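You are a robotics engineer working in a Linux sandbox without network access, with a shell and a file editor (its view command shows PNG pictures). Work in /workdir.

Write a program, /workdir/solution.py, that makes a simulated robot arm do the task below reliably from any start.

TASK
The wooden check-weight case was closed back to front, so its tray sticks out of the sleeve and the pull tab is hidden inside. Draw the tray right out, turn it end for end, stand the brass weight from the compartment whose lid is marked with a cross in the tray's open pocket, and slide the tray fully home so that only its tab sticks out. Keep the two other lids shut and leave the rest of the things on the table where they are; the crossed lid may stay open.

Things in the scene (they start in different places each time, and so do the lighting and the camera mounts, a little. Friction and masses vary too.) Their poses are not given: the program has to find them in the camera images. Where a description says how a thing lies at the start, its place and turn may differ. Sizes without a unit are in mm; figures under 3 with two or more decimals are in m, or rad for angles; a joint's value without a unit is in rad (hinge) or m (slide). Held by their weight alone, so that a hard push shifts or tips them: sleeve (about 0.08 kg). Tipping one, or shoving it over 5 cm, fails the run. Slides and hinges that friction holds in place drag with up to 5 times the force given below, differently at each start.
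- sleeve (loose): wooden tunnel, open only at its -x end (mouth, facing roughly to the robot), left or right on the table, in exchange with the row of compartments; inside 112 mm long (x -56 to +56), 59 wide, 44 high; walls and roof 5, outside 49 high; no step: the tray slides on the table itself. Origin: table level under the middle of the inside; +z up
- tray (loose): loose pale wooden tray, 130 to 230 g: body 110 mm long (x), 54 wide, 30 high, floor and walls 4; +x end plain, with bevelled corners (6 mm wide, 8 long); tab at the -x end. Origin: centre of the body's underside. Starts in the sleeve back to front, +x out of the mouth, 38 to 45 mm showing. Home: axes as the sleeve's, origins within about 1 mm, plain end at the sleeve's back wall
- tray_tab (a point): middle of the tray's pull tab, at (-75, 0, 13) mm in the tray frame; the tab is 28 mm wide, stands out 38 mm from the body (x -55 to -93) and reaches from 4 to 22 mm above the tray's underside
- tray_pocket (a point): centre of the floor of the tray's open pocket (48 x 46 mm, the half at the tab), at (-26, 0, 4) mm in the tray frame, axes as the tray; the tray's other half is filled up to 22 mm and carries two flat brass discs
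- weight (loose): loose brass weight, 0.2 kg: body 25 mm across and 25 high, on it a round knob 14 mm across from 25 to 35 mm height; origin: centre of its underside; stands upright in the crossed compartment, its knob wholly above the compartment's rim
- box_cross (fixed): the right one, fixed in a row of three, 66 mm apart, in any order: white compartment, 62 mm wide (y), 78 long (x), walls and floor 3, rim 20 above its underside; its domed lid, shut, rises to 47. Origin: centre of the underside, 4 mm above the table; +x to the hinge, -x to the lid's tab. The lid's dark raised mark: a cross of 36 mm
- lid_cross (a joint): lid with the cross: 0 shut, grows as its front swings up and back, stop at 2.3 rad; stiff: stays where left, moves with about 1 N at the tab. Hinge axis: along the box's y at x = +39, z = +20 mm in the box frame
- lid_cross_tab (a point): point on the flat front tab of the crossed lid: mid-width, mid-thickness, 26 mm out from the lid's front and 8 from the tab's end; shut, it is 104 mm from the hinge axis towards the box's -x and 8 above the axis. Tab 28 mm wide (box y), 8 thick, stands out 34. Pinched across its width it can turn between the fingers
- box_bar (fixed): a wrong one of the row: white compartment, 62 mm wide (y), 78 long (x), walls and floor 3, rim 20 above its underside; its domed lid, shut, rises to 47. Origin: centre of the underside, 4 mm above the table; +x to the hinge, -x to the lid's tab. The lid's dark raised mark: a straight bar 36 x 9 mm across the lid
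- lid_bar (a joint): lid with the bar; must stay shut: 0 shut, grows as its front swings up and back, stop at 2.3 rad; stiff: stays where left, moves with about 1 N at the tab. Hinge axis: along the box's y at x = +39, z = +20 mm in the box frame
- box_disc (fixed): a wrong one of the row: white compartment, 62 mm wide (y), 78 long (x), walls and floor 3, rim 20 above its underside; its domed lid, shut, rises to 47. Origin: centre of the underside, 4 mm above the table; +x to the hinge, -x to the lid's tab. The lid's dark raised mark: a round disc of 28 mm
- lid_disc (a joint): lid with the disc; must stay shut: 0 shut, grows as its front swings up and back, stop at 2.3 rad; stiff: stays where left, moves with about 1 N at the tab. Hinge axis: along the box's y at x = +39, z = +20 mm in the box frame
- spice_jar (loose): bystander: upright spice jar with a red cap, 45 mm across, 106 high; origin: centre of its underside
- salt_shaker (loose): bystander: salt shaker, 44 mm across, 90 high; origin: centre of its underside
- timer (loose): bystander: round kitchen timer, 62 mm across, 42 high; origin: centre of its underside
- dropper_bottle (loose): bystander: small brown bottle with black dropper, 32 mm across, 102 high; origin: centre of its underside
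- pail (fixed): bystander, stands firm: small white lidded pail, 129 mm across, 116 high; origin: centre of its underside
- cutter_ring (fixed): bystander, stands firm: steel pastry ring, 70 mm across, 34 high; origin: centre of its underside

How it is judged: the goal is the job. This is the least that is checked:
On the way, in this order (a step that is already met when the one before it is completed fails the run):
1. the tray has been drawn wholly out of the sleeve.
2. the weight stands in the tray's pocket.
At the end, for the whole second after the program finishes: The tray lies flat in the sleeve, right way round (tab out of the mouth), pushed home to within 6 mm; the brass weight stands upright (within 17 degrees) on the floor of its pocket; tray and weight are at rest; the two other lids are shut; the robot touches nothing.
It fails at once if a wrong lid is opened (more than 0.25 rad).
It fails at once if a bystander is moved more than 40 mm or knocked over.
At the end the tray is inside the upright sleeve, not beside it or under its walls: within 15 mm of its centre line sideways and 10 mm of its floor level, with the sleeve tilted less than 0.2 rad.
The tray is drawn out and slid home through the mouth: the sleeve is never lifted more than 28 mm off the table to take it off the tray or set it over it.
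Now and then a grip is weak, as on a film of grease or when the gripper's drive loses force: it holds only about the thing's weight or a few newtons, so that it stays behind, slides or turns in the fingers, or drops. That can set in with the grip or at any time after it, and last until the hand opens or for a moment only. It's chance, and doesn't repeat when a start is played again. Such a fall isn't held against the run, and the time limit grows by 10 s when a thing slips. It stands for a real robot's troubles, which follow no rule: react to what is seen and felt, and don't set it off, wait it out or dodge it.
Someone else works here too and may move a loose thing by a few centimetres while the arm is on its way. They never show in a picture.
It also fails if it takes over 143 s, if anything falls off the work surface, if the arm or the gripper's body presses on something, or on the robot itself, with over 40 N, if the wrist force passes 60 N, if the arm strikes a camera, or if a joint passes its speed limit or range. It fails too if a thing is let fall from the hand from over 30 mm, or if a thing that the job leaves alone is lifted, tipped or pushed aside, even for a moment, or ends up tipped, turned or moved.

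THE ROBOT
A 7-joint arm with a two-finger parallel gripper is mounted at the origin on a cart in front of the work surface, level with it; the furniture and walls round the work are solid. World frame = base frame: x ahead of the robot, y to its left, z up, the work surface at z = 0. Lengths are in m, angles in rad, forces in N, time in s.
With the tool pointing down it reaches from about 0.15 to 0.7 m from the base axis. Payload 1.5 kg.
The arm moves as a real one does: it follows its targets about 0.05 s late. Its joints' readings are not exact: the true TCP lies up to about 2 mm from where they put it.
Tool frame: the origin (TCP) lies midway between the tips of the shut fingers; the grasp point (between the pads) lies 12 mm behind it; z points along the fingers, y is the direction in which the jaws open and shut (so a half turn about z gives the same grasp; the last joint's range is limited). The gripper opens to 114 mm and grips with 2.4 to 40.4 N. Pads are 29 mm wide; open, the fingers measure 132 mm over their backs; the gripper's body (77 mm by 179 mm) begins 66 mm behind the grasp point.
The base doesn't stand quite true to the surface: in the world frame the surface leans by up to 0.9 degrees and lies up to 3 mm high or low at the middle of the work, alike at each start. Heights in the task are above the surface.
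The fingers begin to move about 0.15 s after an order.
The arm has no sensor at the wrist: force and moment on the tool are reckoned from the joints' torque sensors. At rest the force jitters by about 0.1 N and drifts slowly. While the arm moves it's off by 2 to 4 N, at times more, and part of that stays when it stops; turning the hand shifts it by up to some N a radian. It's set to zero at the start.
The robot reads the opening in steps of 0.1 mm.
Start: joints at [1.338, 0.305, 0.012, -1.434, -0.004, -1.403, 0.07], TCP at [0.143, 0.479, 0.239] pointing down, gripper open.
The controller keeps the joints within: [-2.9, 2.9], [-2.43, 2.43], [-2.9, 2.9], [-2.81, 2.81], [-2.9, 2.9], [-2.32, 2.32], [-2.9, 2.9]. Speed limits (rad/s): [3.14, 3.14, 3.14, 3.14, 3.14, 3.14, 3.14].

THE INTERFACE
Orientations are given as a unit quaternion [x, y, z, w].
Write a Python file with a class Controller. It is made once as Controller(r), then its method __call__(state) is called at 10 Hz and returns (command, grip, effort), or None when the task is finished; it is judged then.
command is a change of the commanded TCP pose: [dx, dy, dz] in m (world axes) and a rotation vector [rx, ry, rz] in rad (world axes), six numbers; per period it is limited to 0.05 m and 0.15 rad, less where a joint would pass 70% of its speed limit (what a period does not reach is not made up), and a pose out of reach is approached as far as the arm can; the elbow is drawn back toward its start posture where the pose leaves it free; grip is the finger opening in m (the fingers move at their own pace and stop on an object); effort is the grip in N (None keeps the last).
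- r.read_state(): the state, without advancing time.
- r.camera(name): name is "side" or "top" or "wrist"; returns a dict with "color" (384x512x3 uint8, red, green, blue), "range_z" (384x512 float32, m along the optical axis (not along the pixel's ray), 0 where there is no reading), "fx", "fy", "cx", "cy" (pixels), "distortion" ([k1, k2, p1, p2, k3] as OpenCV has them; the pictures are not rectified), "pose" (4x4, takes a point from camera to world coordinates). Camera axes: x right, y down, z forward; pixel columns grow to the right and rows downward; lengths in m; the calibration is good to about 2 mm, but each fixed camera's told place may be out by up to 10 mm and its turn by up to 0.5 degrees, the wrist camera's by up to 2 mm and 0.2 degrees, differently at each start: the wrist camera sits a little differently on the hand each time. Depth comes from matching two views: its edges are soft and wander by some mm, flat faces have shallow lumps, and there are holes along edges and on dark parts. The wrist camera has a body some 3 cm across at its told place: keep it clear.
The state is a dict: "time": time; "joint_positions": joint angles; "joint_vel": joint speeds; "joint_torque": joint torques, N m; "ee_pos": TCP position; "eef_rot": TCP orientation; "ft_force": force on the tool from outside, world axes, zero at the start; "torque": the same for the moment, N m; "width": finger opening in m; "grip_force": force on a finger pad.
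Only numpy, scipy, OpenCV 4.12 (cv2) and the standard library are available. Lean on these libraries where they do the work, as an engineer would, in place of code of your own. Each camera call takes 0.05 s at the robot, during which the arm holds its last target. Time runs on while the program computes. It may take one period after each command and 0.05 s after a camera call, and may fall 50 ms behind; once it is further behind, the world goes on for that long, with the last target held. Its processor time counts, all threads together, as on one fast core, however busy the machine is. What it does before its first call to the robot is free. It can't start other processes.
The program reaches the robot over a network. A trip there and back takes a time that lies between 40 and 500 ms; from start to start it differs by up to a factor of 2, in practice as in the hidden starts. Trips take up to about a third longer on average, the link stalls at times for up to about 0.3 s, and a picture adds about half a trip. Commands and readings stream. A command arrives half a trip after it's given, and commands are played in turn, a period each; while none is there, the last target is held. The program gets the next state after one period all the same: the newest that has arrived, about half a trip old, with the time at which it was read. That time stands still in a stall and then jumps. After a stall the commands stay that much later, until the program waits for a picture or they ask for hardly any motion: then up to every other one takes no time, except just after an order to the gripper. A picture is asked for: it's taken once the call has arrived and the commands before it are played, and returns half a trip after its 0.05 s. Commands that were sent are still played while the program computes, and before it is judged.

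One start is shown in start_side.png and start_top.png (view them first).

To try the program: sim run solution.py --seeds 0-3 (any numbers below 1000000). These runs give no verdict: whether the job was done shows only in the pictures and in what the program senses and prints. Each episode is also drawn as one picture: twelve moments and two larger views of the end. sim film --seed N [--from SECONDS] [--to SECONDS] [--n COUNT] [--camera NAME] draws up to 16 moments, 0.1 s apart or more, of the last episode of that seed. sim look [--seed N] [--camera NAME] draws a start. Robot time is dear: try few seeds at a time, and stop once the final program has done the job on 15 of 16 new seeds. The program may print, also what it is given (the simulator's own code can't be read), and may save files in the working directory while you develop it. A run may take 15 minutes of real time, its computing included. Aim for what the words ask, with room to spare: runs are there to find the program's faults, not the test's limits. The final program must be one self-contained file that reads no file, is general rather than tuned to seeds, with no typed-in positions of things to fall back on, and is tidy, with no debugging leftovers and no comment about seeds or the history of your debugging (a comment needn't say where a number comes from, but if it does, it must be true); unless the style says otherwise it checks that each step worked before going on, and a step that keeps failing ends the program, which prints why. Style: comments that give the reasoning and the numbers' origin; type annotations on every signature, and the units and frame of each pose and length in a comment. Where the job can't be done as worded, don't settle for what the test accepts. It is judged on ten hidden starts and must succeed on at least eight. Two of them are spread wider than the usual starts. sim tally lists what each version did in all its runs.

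View /workdir/start_side.png

View /workdir/start_top.png

```bash
cd /workdir; ls -la; sim --help; sim run --help; sim film --help; sim look --help; nproc; python3 -V; python3 -c "import matplotlib; print('mpl')"
```

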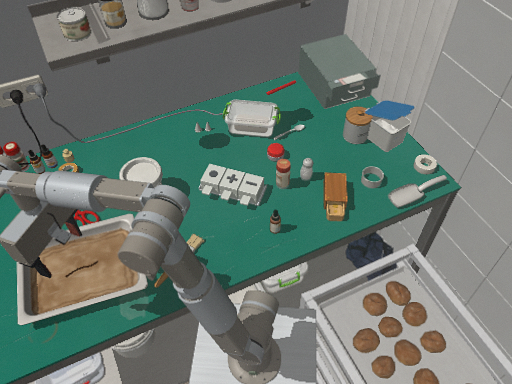

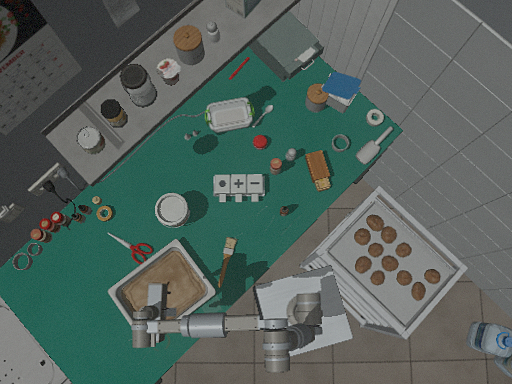

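```text
total 700
drwxr-xr-x  3 agent agent   4096 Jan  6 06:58 .
drwxr-xr-x 23 root  root    4096 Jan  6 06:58 ..
drwxr-xr-x  2 agent agent   4096 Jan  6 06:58 pics
-rw-r--r--  1 agent agent 335049 Jan  1  1970 start_side.png
-rw-r--r--  1 agent agent 365684 Jan  1  1970 start_top.png
usage: sim [-h] {run,look,film,tally} ...

positional arguments:
  {run,look,film,tally}

options:
  -h, --help            show this help message and exit
usage: sim run [-h] [--seeds SEEDS] [--film] program

positional arguments:
  program

options:
  -h, --help     show this help message and exit
  --seeds SEEDS
  --film
usage: sim film [-h] [--seed SEED] [--from START] [--to STOP] [--n N]
                [--camera CAMERA]

options:
  -h, --help       show this help message and exit
  --seed SEED
  --from START
  --to STOP
  --n N
  --camera CAMERA
usage: sim look [-h] [--seed SEED] [--camera CAMERA]

options:
  -h, --help       show this help message and exit
  --seed SEED
  --camera CAMERA
4
Python 3.13.15
Traceback (most recent call last):
  File "<string>", line 1, in <module>
    import matplotlib; print('mpl')
    ^^^^^^^^^^^^^^^^^
ModuleNotFoundError: No module named 'matplotlib'
```

```bash
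cd /workdir; for s in 0 1 2 3 4 5; do sim look --seed $s --camera top; done; sim look --seed 0 --camera wrist; sim look --seed 0; ls pics; sim tally
```

```text
picture: /workdir/pics/look_1.png
picture: /workdir/pics/look_2.png
picture: /workdir/pics/look_3.png
picture: /workdir/pics/look_4.png
picture: /workdir/pics/look_5.png
picture: /workdir/pics/look_6.png
picture: /workdir/pics/look_7.png
picture: /workdir/pics/look_8.png
look_1.png
look_2.png
look_3.png
look_4.png
look_5.png
look_6.png
look_7.png
look_8.png
no runs yet
```

```bash
cd /workdir; python3 -c "
import cv2,numpy as np
im=[cv2.imread(f'pics/look_{i}.png') for i in range(1,9)]
print([i.shape for i in im])
cv2.imwrite('m.png',np.vstack([np.hstack(im[:3]),np.hstack(im[3:6])]))
"
```

View /workdir/m.png

View /workdir/pics/look_7.png

```text
[(384, 512, 3), (384, 512, 3), (384, 512, 3), (384, 512, 3), (384, 512, 3), (384, 512, 3), (384, 512, 3), (384, 512, 3)]
```

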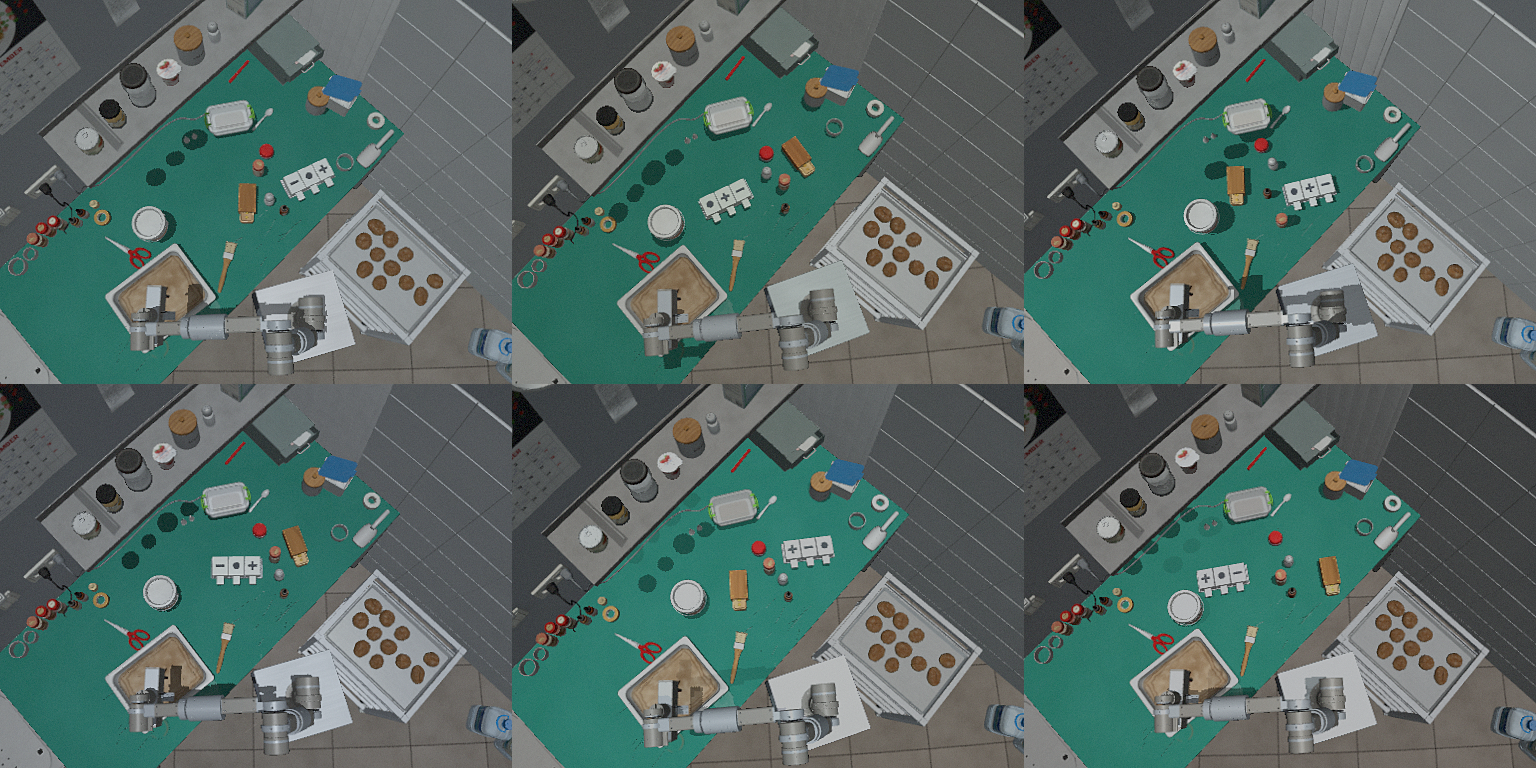

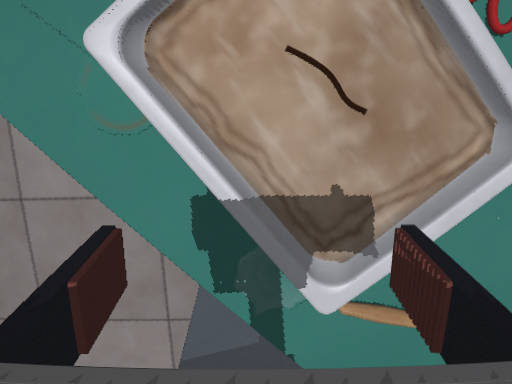

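```bash
cd /workdir; mkdir -p data; cat > probe0.py <<'E'
import numpy as np, pickle, time
class Controller:
    def __init__(s,r):
        s.r=r; s.n=0
    def __call__(s,st):
        np.set_printoptions(precision=4,suppress=True)
        print(st)
        d={'st':st}
        for c in ('top','side','wrist'):
            d[c]=s.r.camera(c); print(c,{k:v for k,v in d[c].items() if k not in('color','range_z')}, s.r.read_state()['time'])
        pickle.dump(d,open('data/p0_%d.pkl'%(int(time.time()*1000)%10**8),'wb'))
        return None
E
sim run probe0.py --seeds 0; ls data
```

```text
seed 0: ran (2.8 s)
  peaks (forces smoothed over 0.04 s; joint_speed as a share of its limit): {'wrist_N': 0.16, 'joint_speed': 0.0}
  printed:
    {'time': 0.0, 'joint_positions': array([ 1.3369,  0.3049,  0.0147, -1.4388,  0.0013, -1.4001,  0.0687]), 'joint_vel': array([-0.0026, -0.0008, -0.0031, -0.0002,  0.0041,  0.0037,  0.0036]), 'joint_torque': array([  0.0088, -20.1161,  -0.5544,   8.2842,  -0.5001,  -0.0195,
             0.0207]), 'ee_pos': array([0.1408, 0.4788, 0.2365]), 'eef_rot': array([ 0.8015,  0.598 , -0.0027, -0.0015]), 'ft_force': array([0., 0., 0.]), 'torque': array([-0.004 , -0.0026, -0.006 ]), 'grip_force': 0.0, 'width': 0.11424}
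    top {'fx': 451.99381477358435, 'fy': 451.99381477358435, 'cx': 255.11762814312365, 'cy': 190.62363300895933, 'distortion': array([-0.0827,  0.    ,  0.    ,  0.    ,  0.    ]), 'pose': array([[-0.2683, -0.9322,  0.2429,  0.0894],
           [-0.9633,  0.2605, -0.0642,  0.1716],
           [-0.0035, -0.2512, -0.9679,  1.8088],
           [ 0.    ,  0.    ,  0.    ,  1.    ]])} 0.35
    side {'fx': 479.2657690184709, 'fy': 479.2657690184709, 'cx': 255.63870001758434, 'cy': 191.70136789863696, 'distortion': array([0.0445, 0.    , 0.    , 0.    , 0.    ]), 'pose': array([[ 0.0841, -0.7718,  0.6303, -0.4621],
           [-0.9963, -0.0522,  0.069 , -0.0758],
           [-0.0203, -0.6337, -0.7733,  1.2329],
           [ 0.    ,  0.    ,  0.    ,  1.    ]])} 0.8583
    wrist {'fx': 420.82917373190367, 'fy': 420.82917373190367, 'cx': 253.31121207616079, 'cy': 186.25940648558168, 'distortion': array([-0.095,  0.   ,  0.   ,  0.   ,  0.   ]), 'pose': array([[ 0.9587, -0.273 , -0.0801,  0.1613],
           [-0.2845, -0.9251, -0.2515,  0.5501],
           [-0.0054,  0.2639, -0.9645,  0.4007],
           [ 0.    ,  0.    ,  0.    ,  1.    ]])} 1.35
1 run
p0_18857070.pkl
```

```bash
cd /workdir; cat > vz.py <<'E'
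import numpy as np, cv2, pickle, glob
def cloud(c):
    h,w=c['range_z'].shape
    K=np.array([[c['fx'],0,c['cx']],[0,c['fy'],c['cy']],[0,0,1]])
    uv=np.stack(np.meshgrid(np.arange(w),np.arange(h)),-1).reshape(-1,1,2).astype(np.float32)
    n=cv2.undistortPoints(uv,K,c['distortion']).reshape(h,w,2)
    z=c['range_z']
    P=np.dstack([n*z[...,None],z])@c['pose'][:3,:3].T+c['pose'][:3,3]
    P[z<=0]=np.nan
    return P
def zimg(P,lo=-.02,hi=.13):
    z=P[...,2]; v=np.clip((np.nan_to_num(z)-lo)/(hi-lo),0,1)*255
    im=cv2.applyColorMap(v.astype(np.uint8),cv2.COLORMAP_TURBO); im[np.isnan(z)]=0; return im
def ortho(c,z=0,res=.001,x=(0,.8),y=(-.5,.5)):
    X,Y=np.meshgrid(np.arange(x[1],x[0],-res),np.arange(y[1],y[0],-res),indexing='ij')
    P=np.dstack([X,Y,0*X+z]); Q=(P-c['pose'][:3,3])@c['pose'][:3,:3]
    n=Q[...,:2]/Q[...,2:]; f=1+c['distortion'][0]*(n**2).sum(-1)
    return cv2.remap(c['color'][...,::-1],(n[...,0]*f*c['fx']+c['cx']).astype('f4'),(n[...,1]*f*c['fy']+c['cy']).astype('f4'),cv2.INTER_CUBIC)
E
python3 -c "
from vz import *
d=pickle.load(open(glob.glob('data/p0*')[0],'rb'))
cv2.imwrite('m.png',np.vstack([np.hstack([d[c]['color'][...,::-1] for c in('top','side','wrist')]),np.hstack([zimg(cloud(d[c])) for c in('top','side','wrist')])]))
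o=ortho(d['top'])
for k in range(0,1000,100): o[:,k]=(0,255,255)
o[::100]=(0,255,255)
cv2.imwrite('m2.png',o)
"
```

View /workdir/m.png

View /workdir/m2.png

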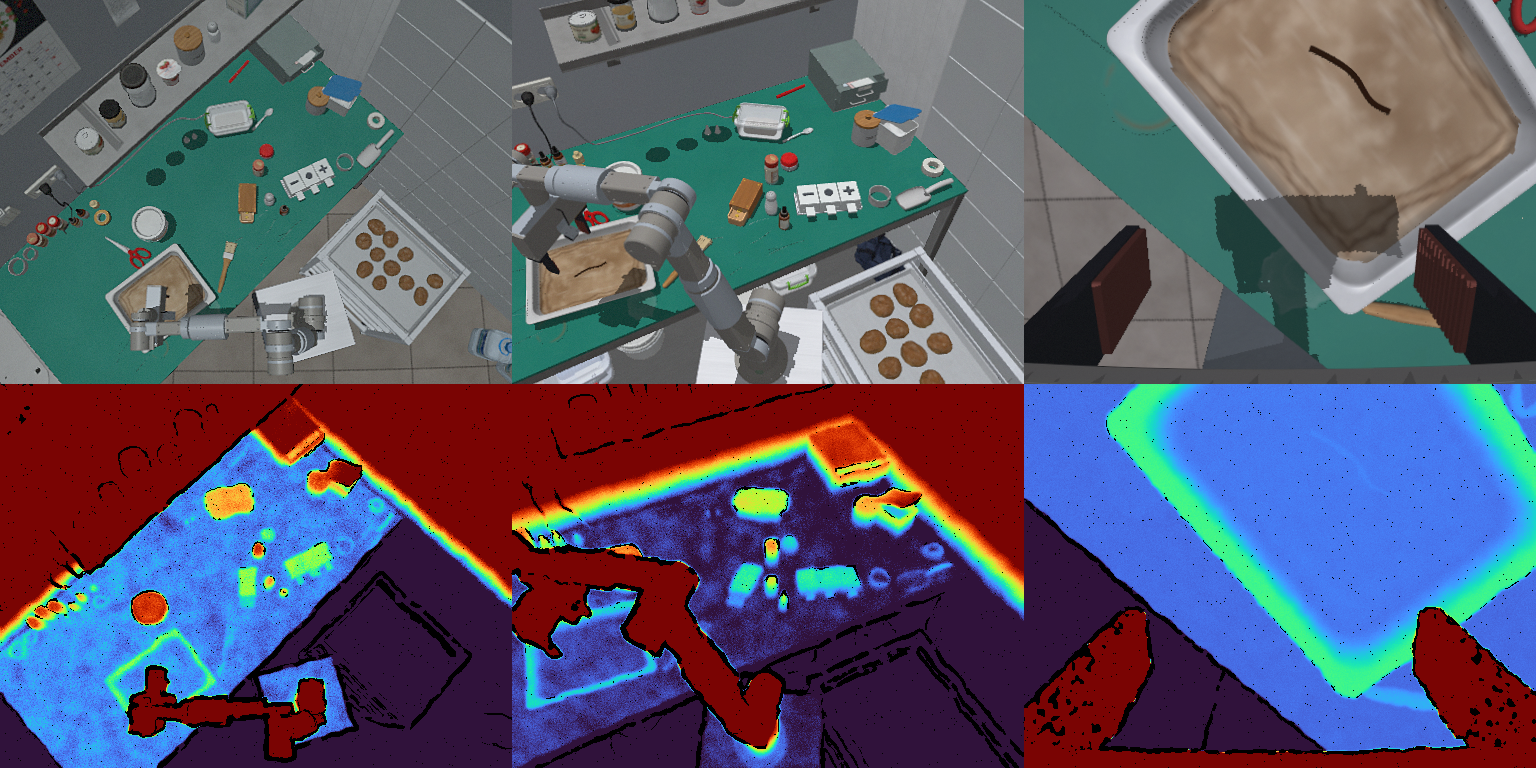

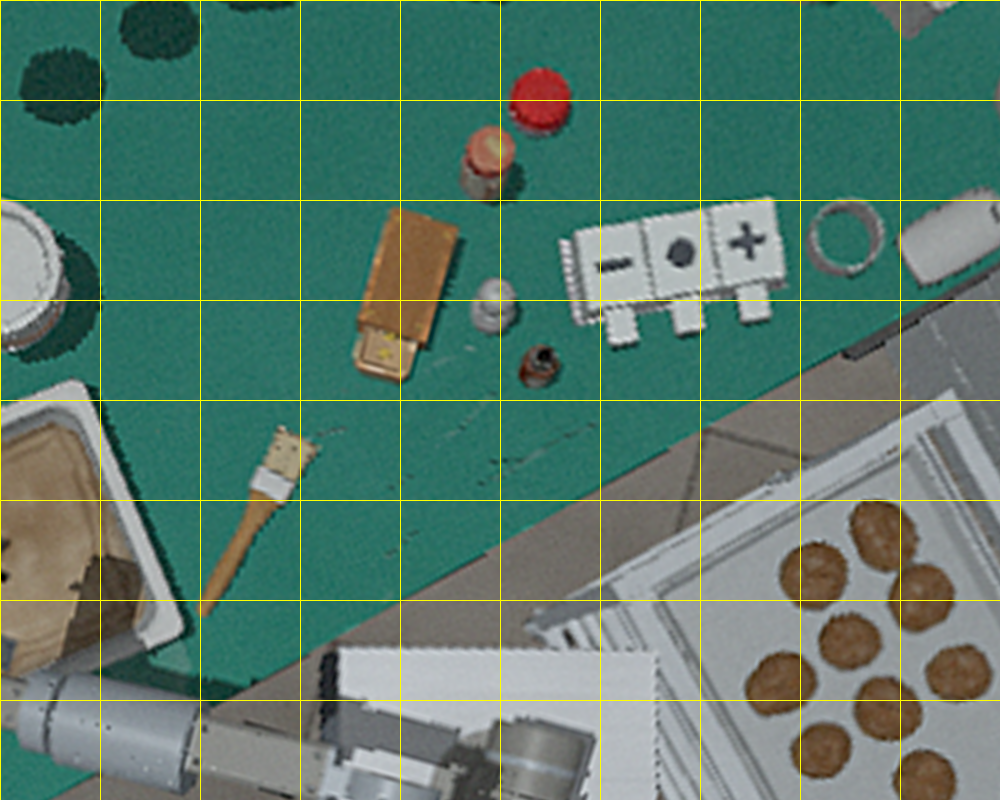

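```bash
cd /workdir; for s in $(seq 6 29); do sim look --seed $s --camera top >/dev/null; done; python3 -c "
from vz import *
d=pickle.load(open(glob.glob('data/p0*')[0],'rb'))['top']
ims=[]
for i in range(9,33):
    d['color']=cv2.imread(f'pics/look_{i}.png')[...,::-1]
    o=ortho(d,z=0,res=.002,x=(.2,.8),y=(-.4,.4)); cv2.putText(o,str(i-3),(5,20),0,.7,(255,255,255),2); ims.append(o)
cv2.imwrite('m.png',np.vstack([np.hstack(ims[i:i+4]) for i in range(0,24,4)]))
"
```

View /workdir/m.png

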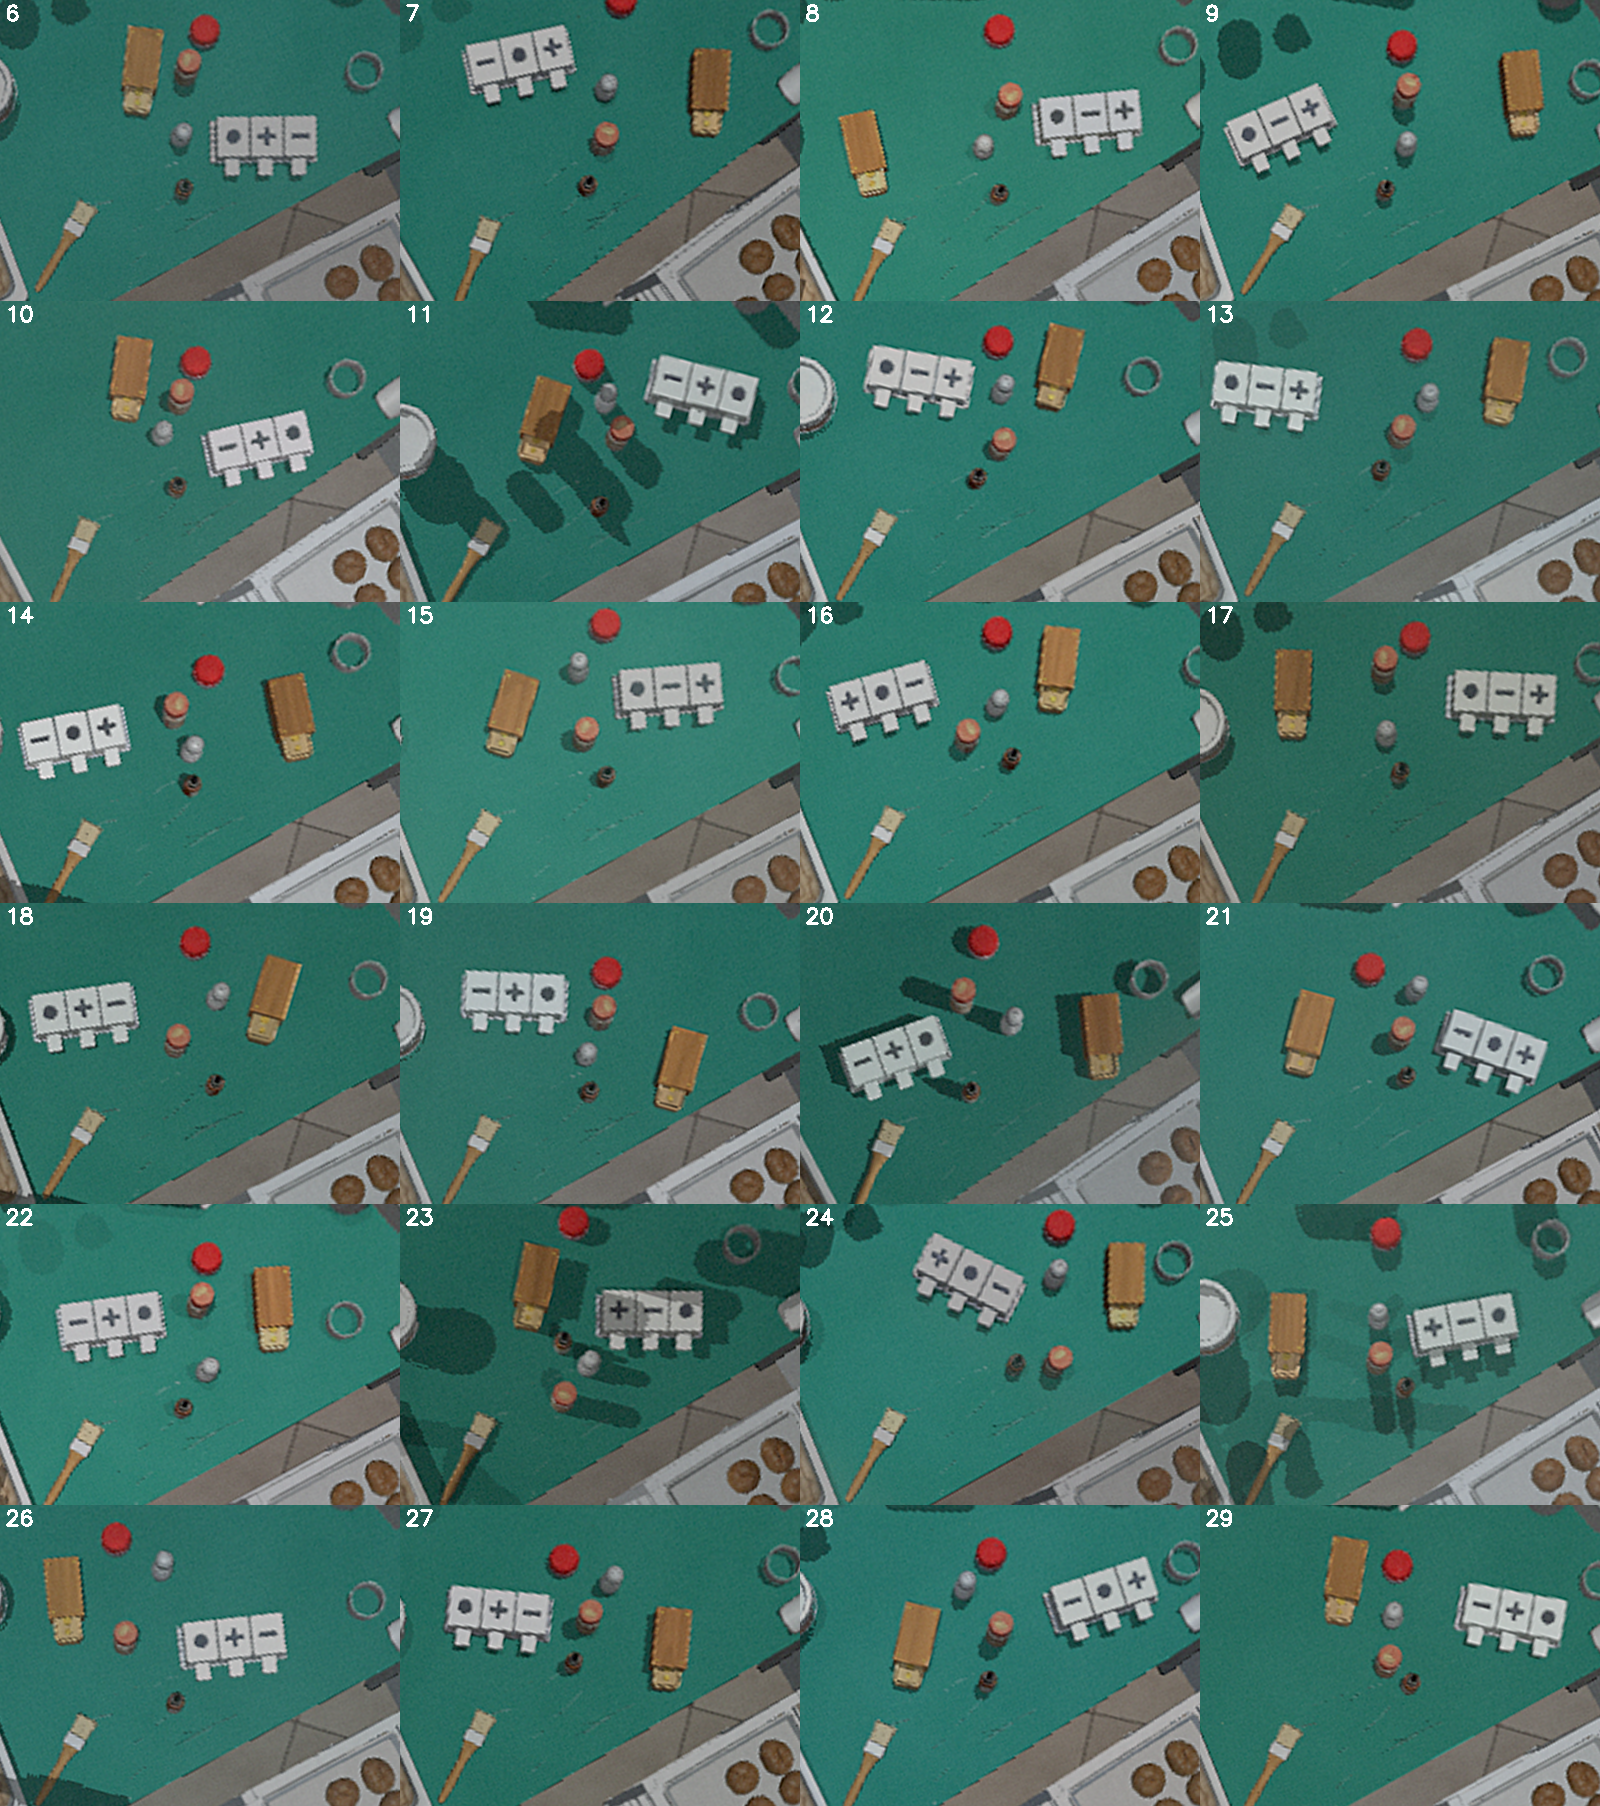

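```bash
cd /workdir; cat > probe1.py <<'E'
import numpy as np, pickle
from scipy.spatial.transform import Rotation as R
def down(yaw): return R.from_euler('z',yaw)*R.from_euler('x',np.pi)
class Controller:
    def __init__(s,r):
        s.r=r; s.g=s.main(); s.log=[]; s.pics=[]; s.grip=.114
    def __call__(s,st):
        s.st=st
        try: c=next(s.g)
        except StopIteration:
            pickle.dump((s.log,s.pics),open('data/p1.pkl','wb')); return None
        s.log.append((st,s.p.copy(),s.yaw,s.grip))
        return c,s.grip,30
    def go(s,p,yaw,v=.3):
        p=np.array(p); p0=s.p.copy(); y0=s.yaw
        n=int(max(np.linalg.norm(p-p0)/v,abs(yaw-y0)/1.0)*15)+2
        for i in range(1,n+1):
            u=i/n; u=u*u*(3-2*u); q=p0+(p-p0)*u; y=y0+(yaw-y0)*u
            rv=(down(y)*s.R.inv()).as_rotvec(); c=np.r_[q-s.p,rv]; s.p=q; s.yaw=y; s.R=down(y); yield c
    def wait(s,n):
        for i in range(n): yield np.zeros(6)
    def pic(s,n=2):
        yield from s.wait(n)
        c=s.r.camera('wrist'); st=s.r.read_state(); s.pics.append((c,st))
        np.set_printoptions(precision=4,suppress=True)
        print(len(s.pics)-1,round(s.st['time'],2),round(st['time'],2),'err',st['ee_pos']-s.p,(R.from_quat(st['eef_rot'])*s.R.inv()).as_rotvec(),st['joint_positions'],st['ft_force'],st['width'])
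    def main(s):
        s.p=s.st['ee_pos'].copy(); s.R=R.from_quat(s.st['eef_rot']); m=s.R.as_matrix(); s.yaw=np.arctan2(m[1,0],m[0,0])
        yield from s.go([.45,.15,.36],0); yield from s.pic()
        yield from s.go([.48,0,.45],0); yield from s.pic()
        yield from s.go([.47,.11,.16],-.27); yield from s.pic()
        yield from s.go([.47,.11,.16],-.27+np.pi/2); yield from s.pic()
        yield from s.go([.45,.115,.07],-.27+np.pi/2,.15); yield from s.pic()
        s.grip=.03; yield from s.pic(12)
        s.grip=.0; yield from s.pic(8)
        yield from s.go([.47,.11,.16],-.27+np.pi/2)
        yield from s.go([.47,.11,.16],-.27-np.pi/2); yield from s.pic()
        s.grip=.114
        yield from s.go([.50,-.18,.18],.16); yield from s.pic()
        yield from s.go([.50,-.25,.08],.16); yield from s.pic(); yield from s.pic(5)
E
sim run probe1.py --seeds 0; python3 -c "
from vz import *
log,pics=pickle.load(open('data/p1.pkl','rb'))
for k,sel in enumerate(([0,1,2],[3,4,5],[6,7,8])):
  cv2.imwrite(f'm{k}.png',np.vstack([np.hstack([pics[i][0]['color'][...,::-1] for i in sel]),np.hstack([zimg(cloud(pics[i][0]),-.01,.11) for i in sel])]))
"
```

View /workdir/m0.png

View /workdir/m1.png

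View /workdir/m2.png

```text
seed 0: ran (29.71 s)
  peaks (forces smoothed over 0.04 s; joint_speed as a share of its limit): {'wrist_N': 2.9, 'joint_speed': 0.38}
  printed:
    0 2.56 3.08 err [0.0026 0.0017 0.0015] [-0.0062 -0.0014 -0.0005] [ 0.5738  0.2952 -0.2579 -1.136   0.0688 -1.72    0.3372] [ 4.3331 -2.4561 -1.2419] 0.114036
    1 4.29 4.81 err [0.003  0.0015 0.0029] [-0.0053 -0.0058  0.0021] [ 0.1609  0.3577 -0.1599 -0.7827  0.0555 -1.999   0.0322] [ 1.9399 -2.9635 -0.9268] 0.114036
    2 6.71 7.22 err [0.0026 0.0009 0.0018] [-0.006  -0.0008 -0.0015] [ 0.3805  0.3391 -0.1023 -1.6093  0.03   -1.1959  0.5445] [ 2.0942 -3.3059 -0.7661] 0.114036
    3 9.93 10.47 err [ 0.0015 -0.0002  0.0012] [ 0.     -0.0035 -0.0006] [ 0.2153  0.3021  0.1066 -1.6517 -0.0353 -1.1863 -0.97  ] [ 0.0126  0.898  -0.3164] 0.114036
    4 11.78 12.29 err [0.0022 0.0001 0.0019] [ 0.0007 -0.0054 -0.0023] [ 0.2859  0.3728  0.0454 -1.8256 -0.0219 -0.9382 -0.9576] [-0.126   1.0299 -0.625 ] 0.114036
    5 13.49 14.02 err [0.0026 0.0003 0.0021] [ 0.001  -0.0062 -0.0019] [ 0.3097  0.3775  0.0149 -1.8195 -0.0081 -0.9385 -0.9706] [-1.5223  0.4999 -0.08  ] 0.029988
    6 14.81 15.32 err [0.0025 0.0003 0.0021] [ 0.0009 -0.006  -0.0019] [ 0.3206  0.3797  0.0009 -1.817  -0.0017 -0.9389 -0.9765] [-1.2398 -0.4892 -0.0926] 0.000408
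    7 21.02 21.5 err [0.0029 0.0002 0.0019] [-0.001   0.0058 -0.0028] [ 0.4857  0.374  -0.2549 -1.5784  0.0992 -1.2078  2.0555] [-1.9565 -5.3135 -0.2364] 0.000408
    8 24.93 25.65 err [0.003  0.0013 0.002 ] [-0.0052 -0.0035  0.0013] [-0.3203  0.3987  0.0625 -1.4547 -0.0296 -1.2842 -0.4158] [ 2.6146 -2.1394 -0.1193] 0.114036
    9 26.65 27.27 err [0.0031 0.0014 0.0017] [-0.0047 -0.0029  0.0002] [-0.4206  0.5474  0.034  -1.5119 -0.0238 -1.0781 -0.5406] [ 2.8252 -1.5554 -0.9106] 0.114036
    10 27.77 28.26 err [0.0026 0.0008 0.0017] [-0.0048 -0.0027 -0.0009] [-0.4203  0.5474  0.0319 -1.5121 -0.0227 -1.078  -0.5415] [ 1.1941 -2.0391 -0.2759] 0.114036
seed 0 drawn, picture: /workdir/pics/film_2_0.png
1 run
```

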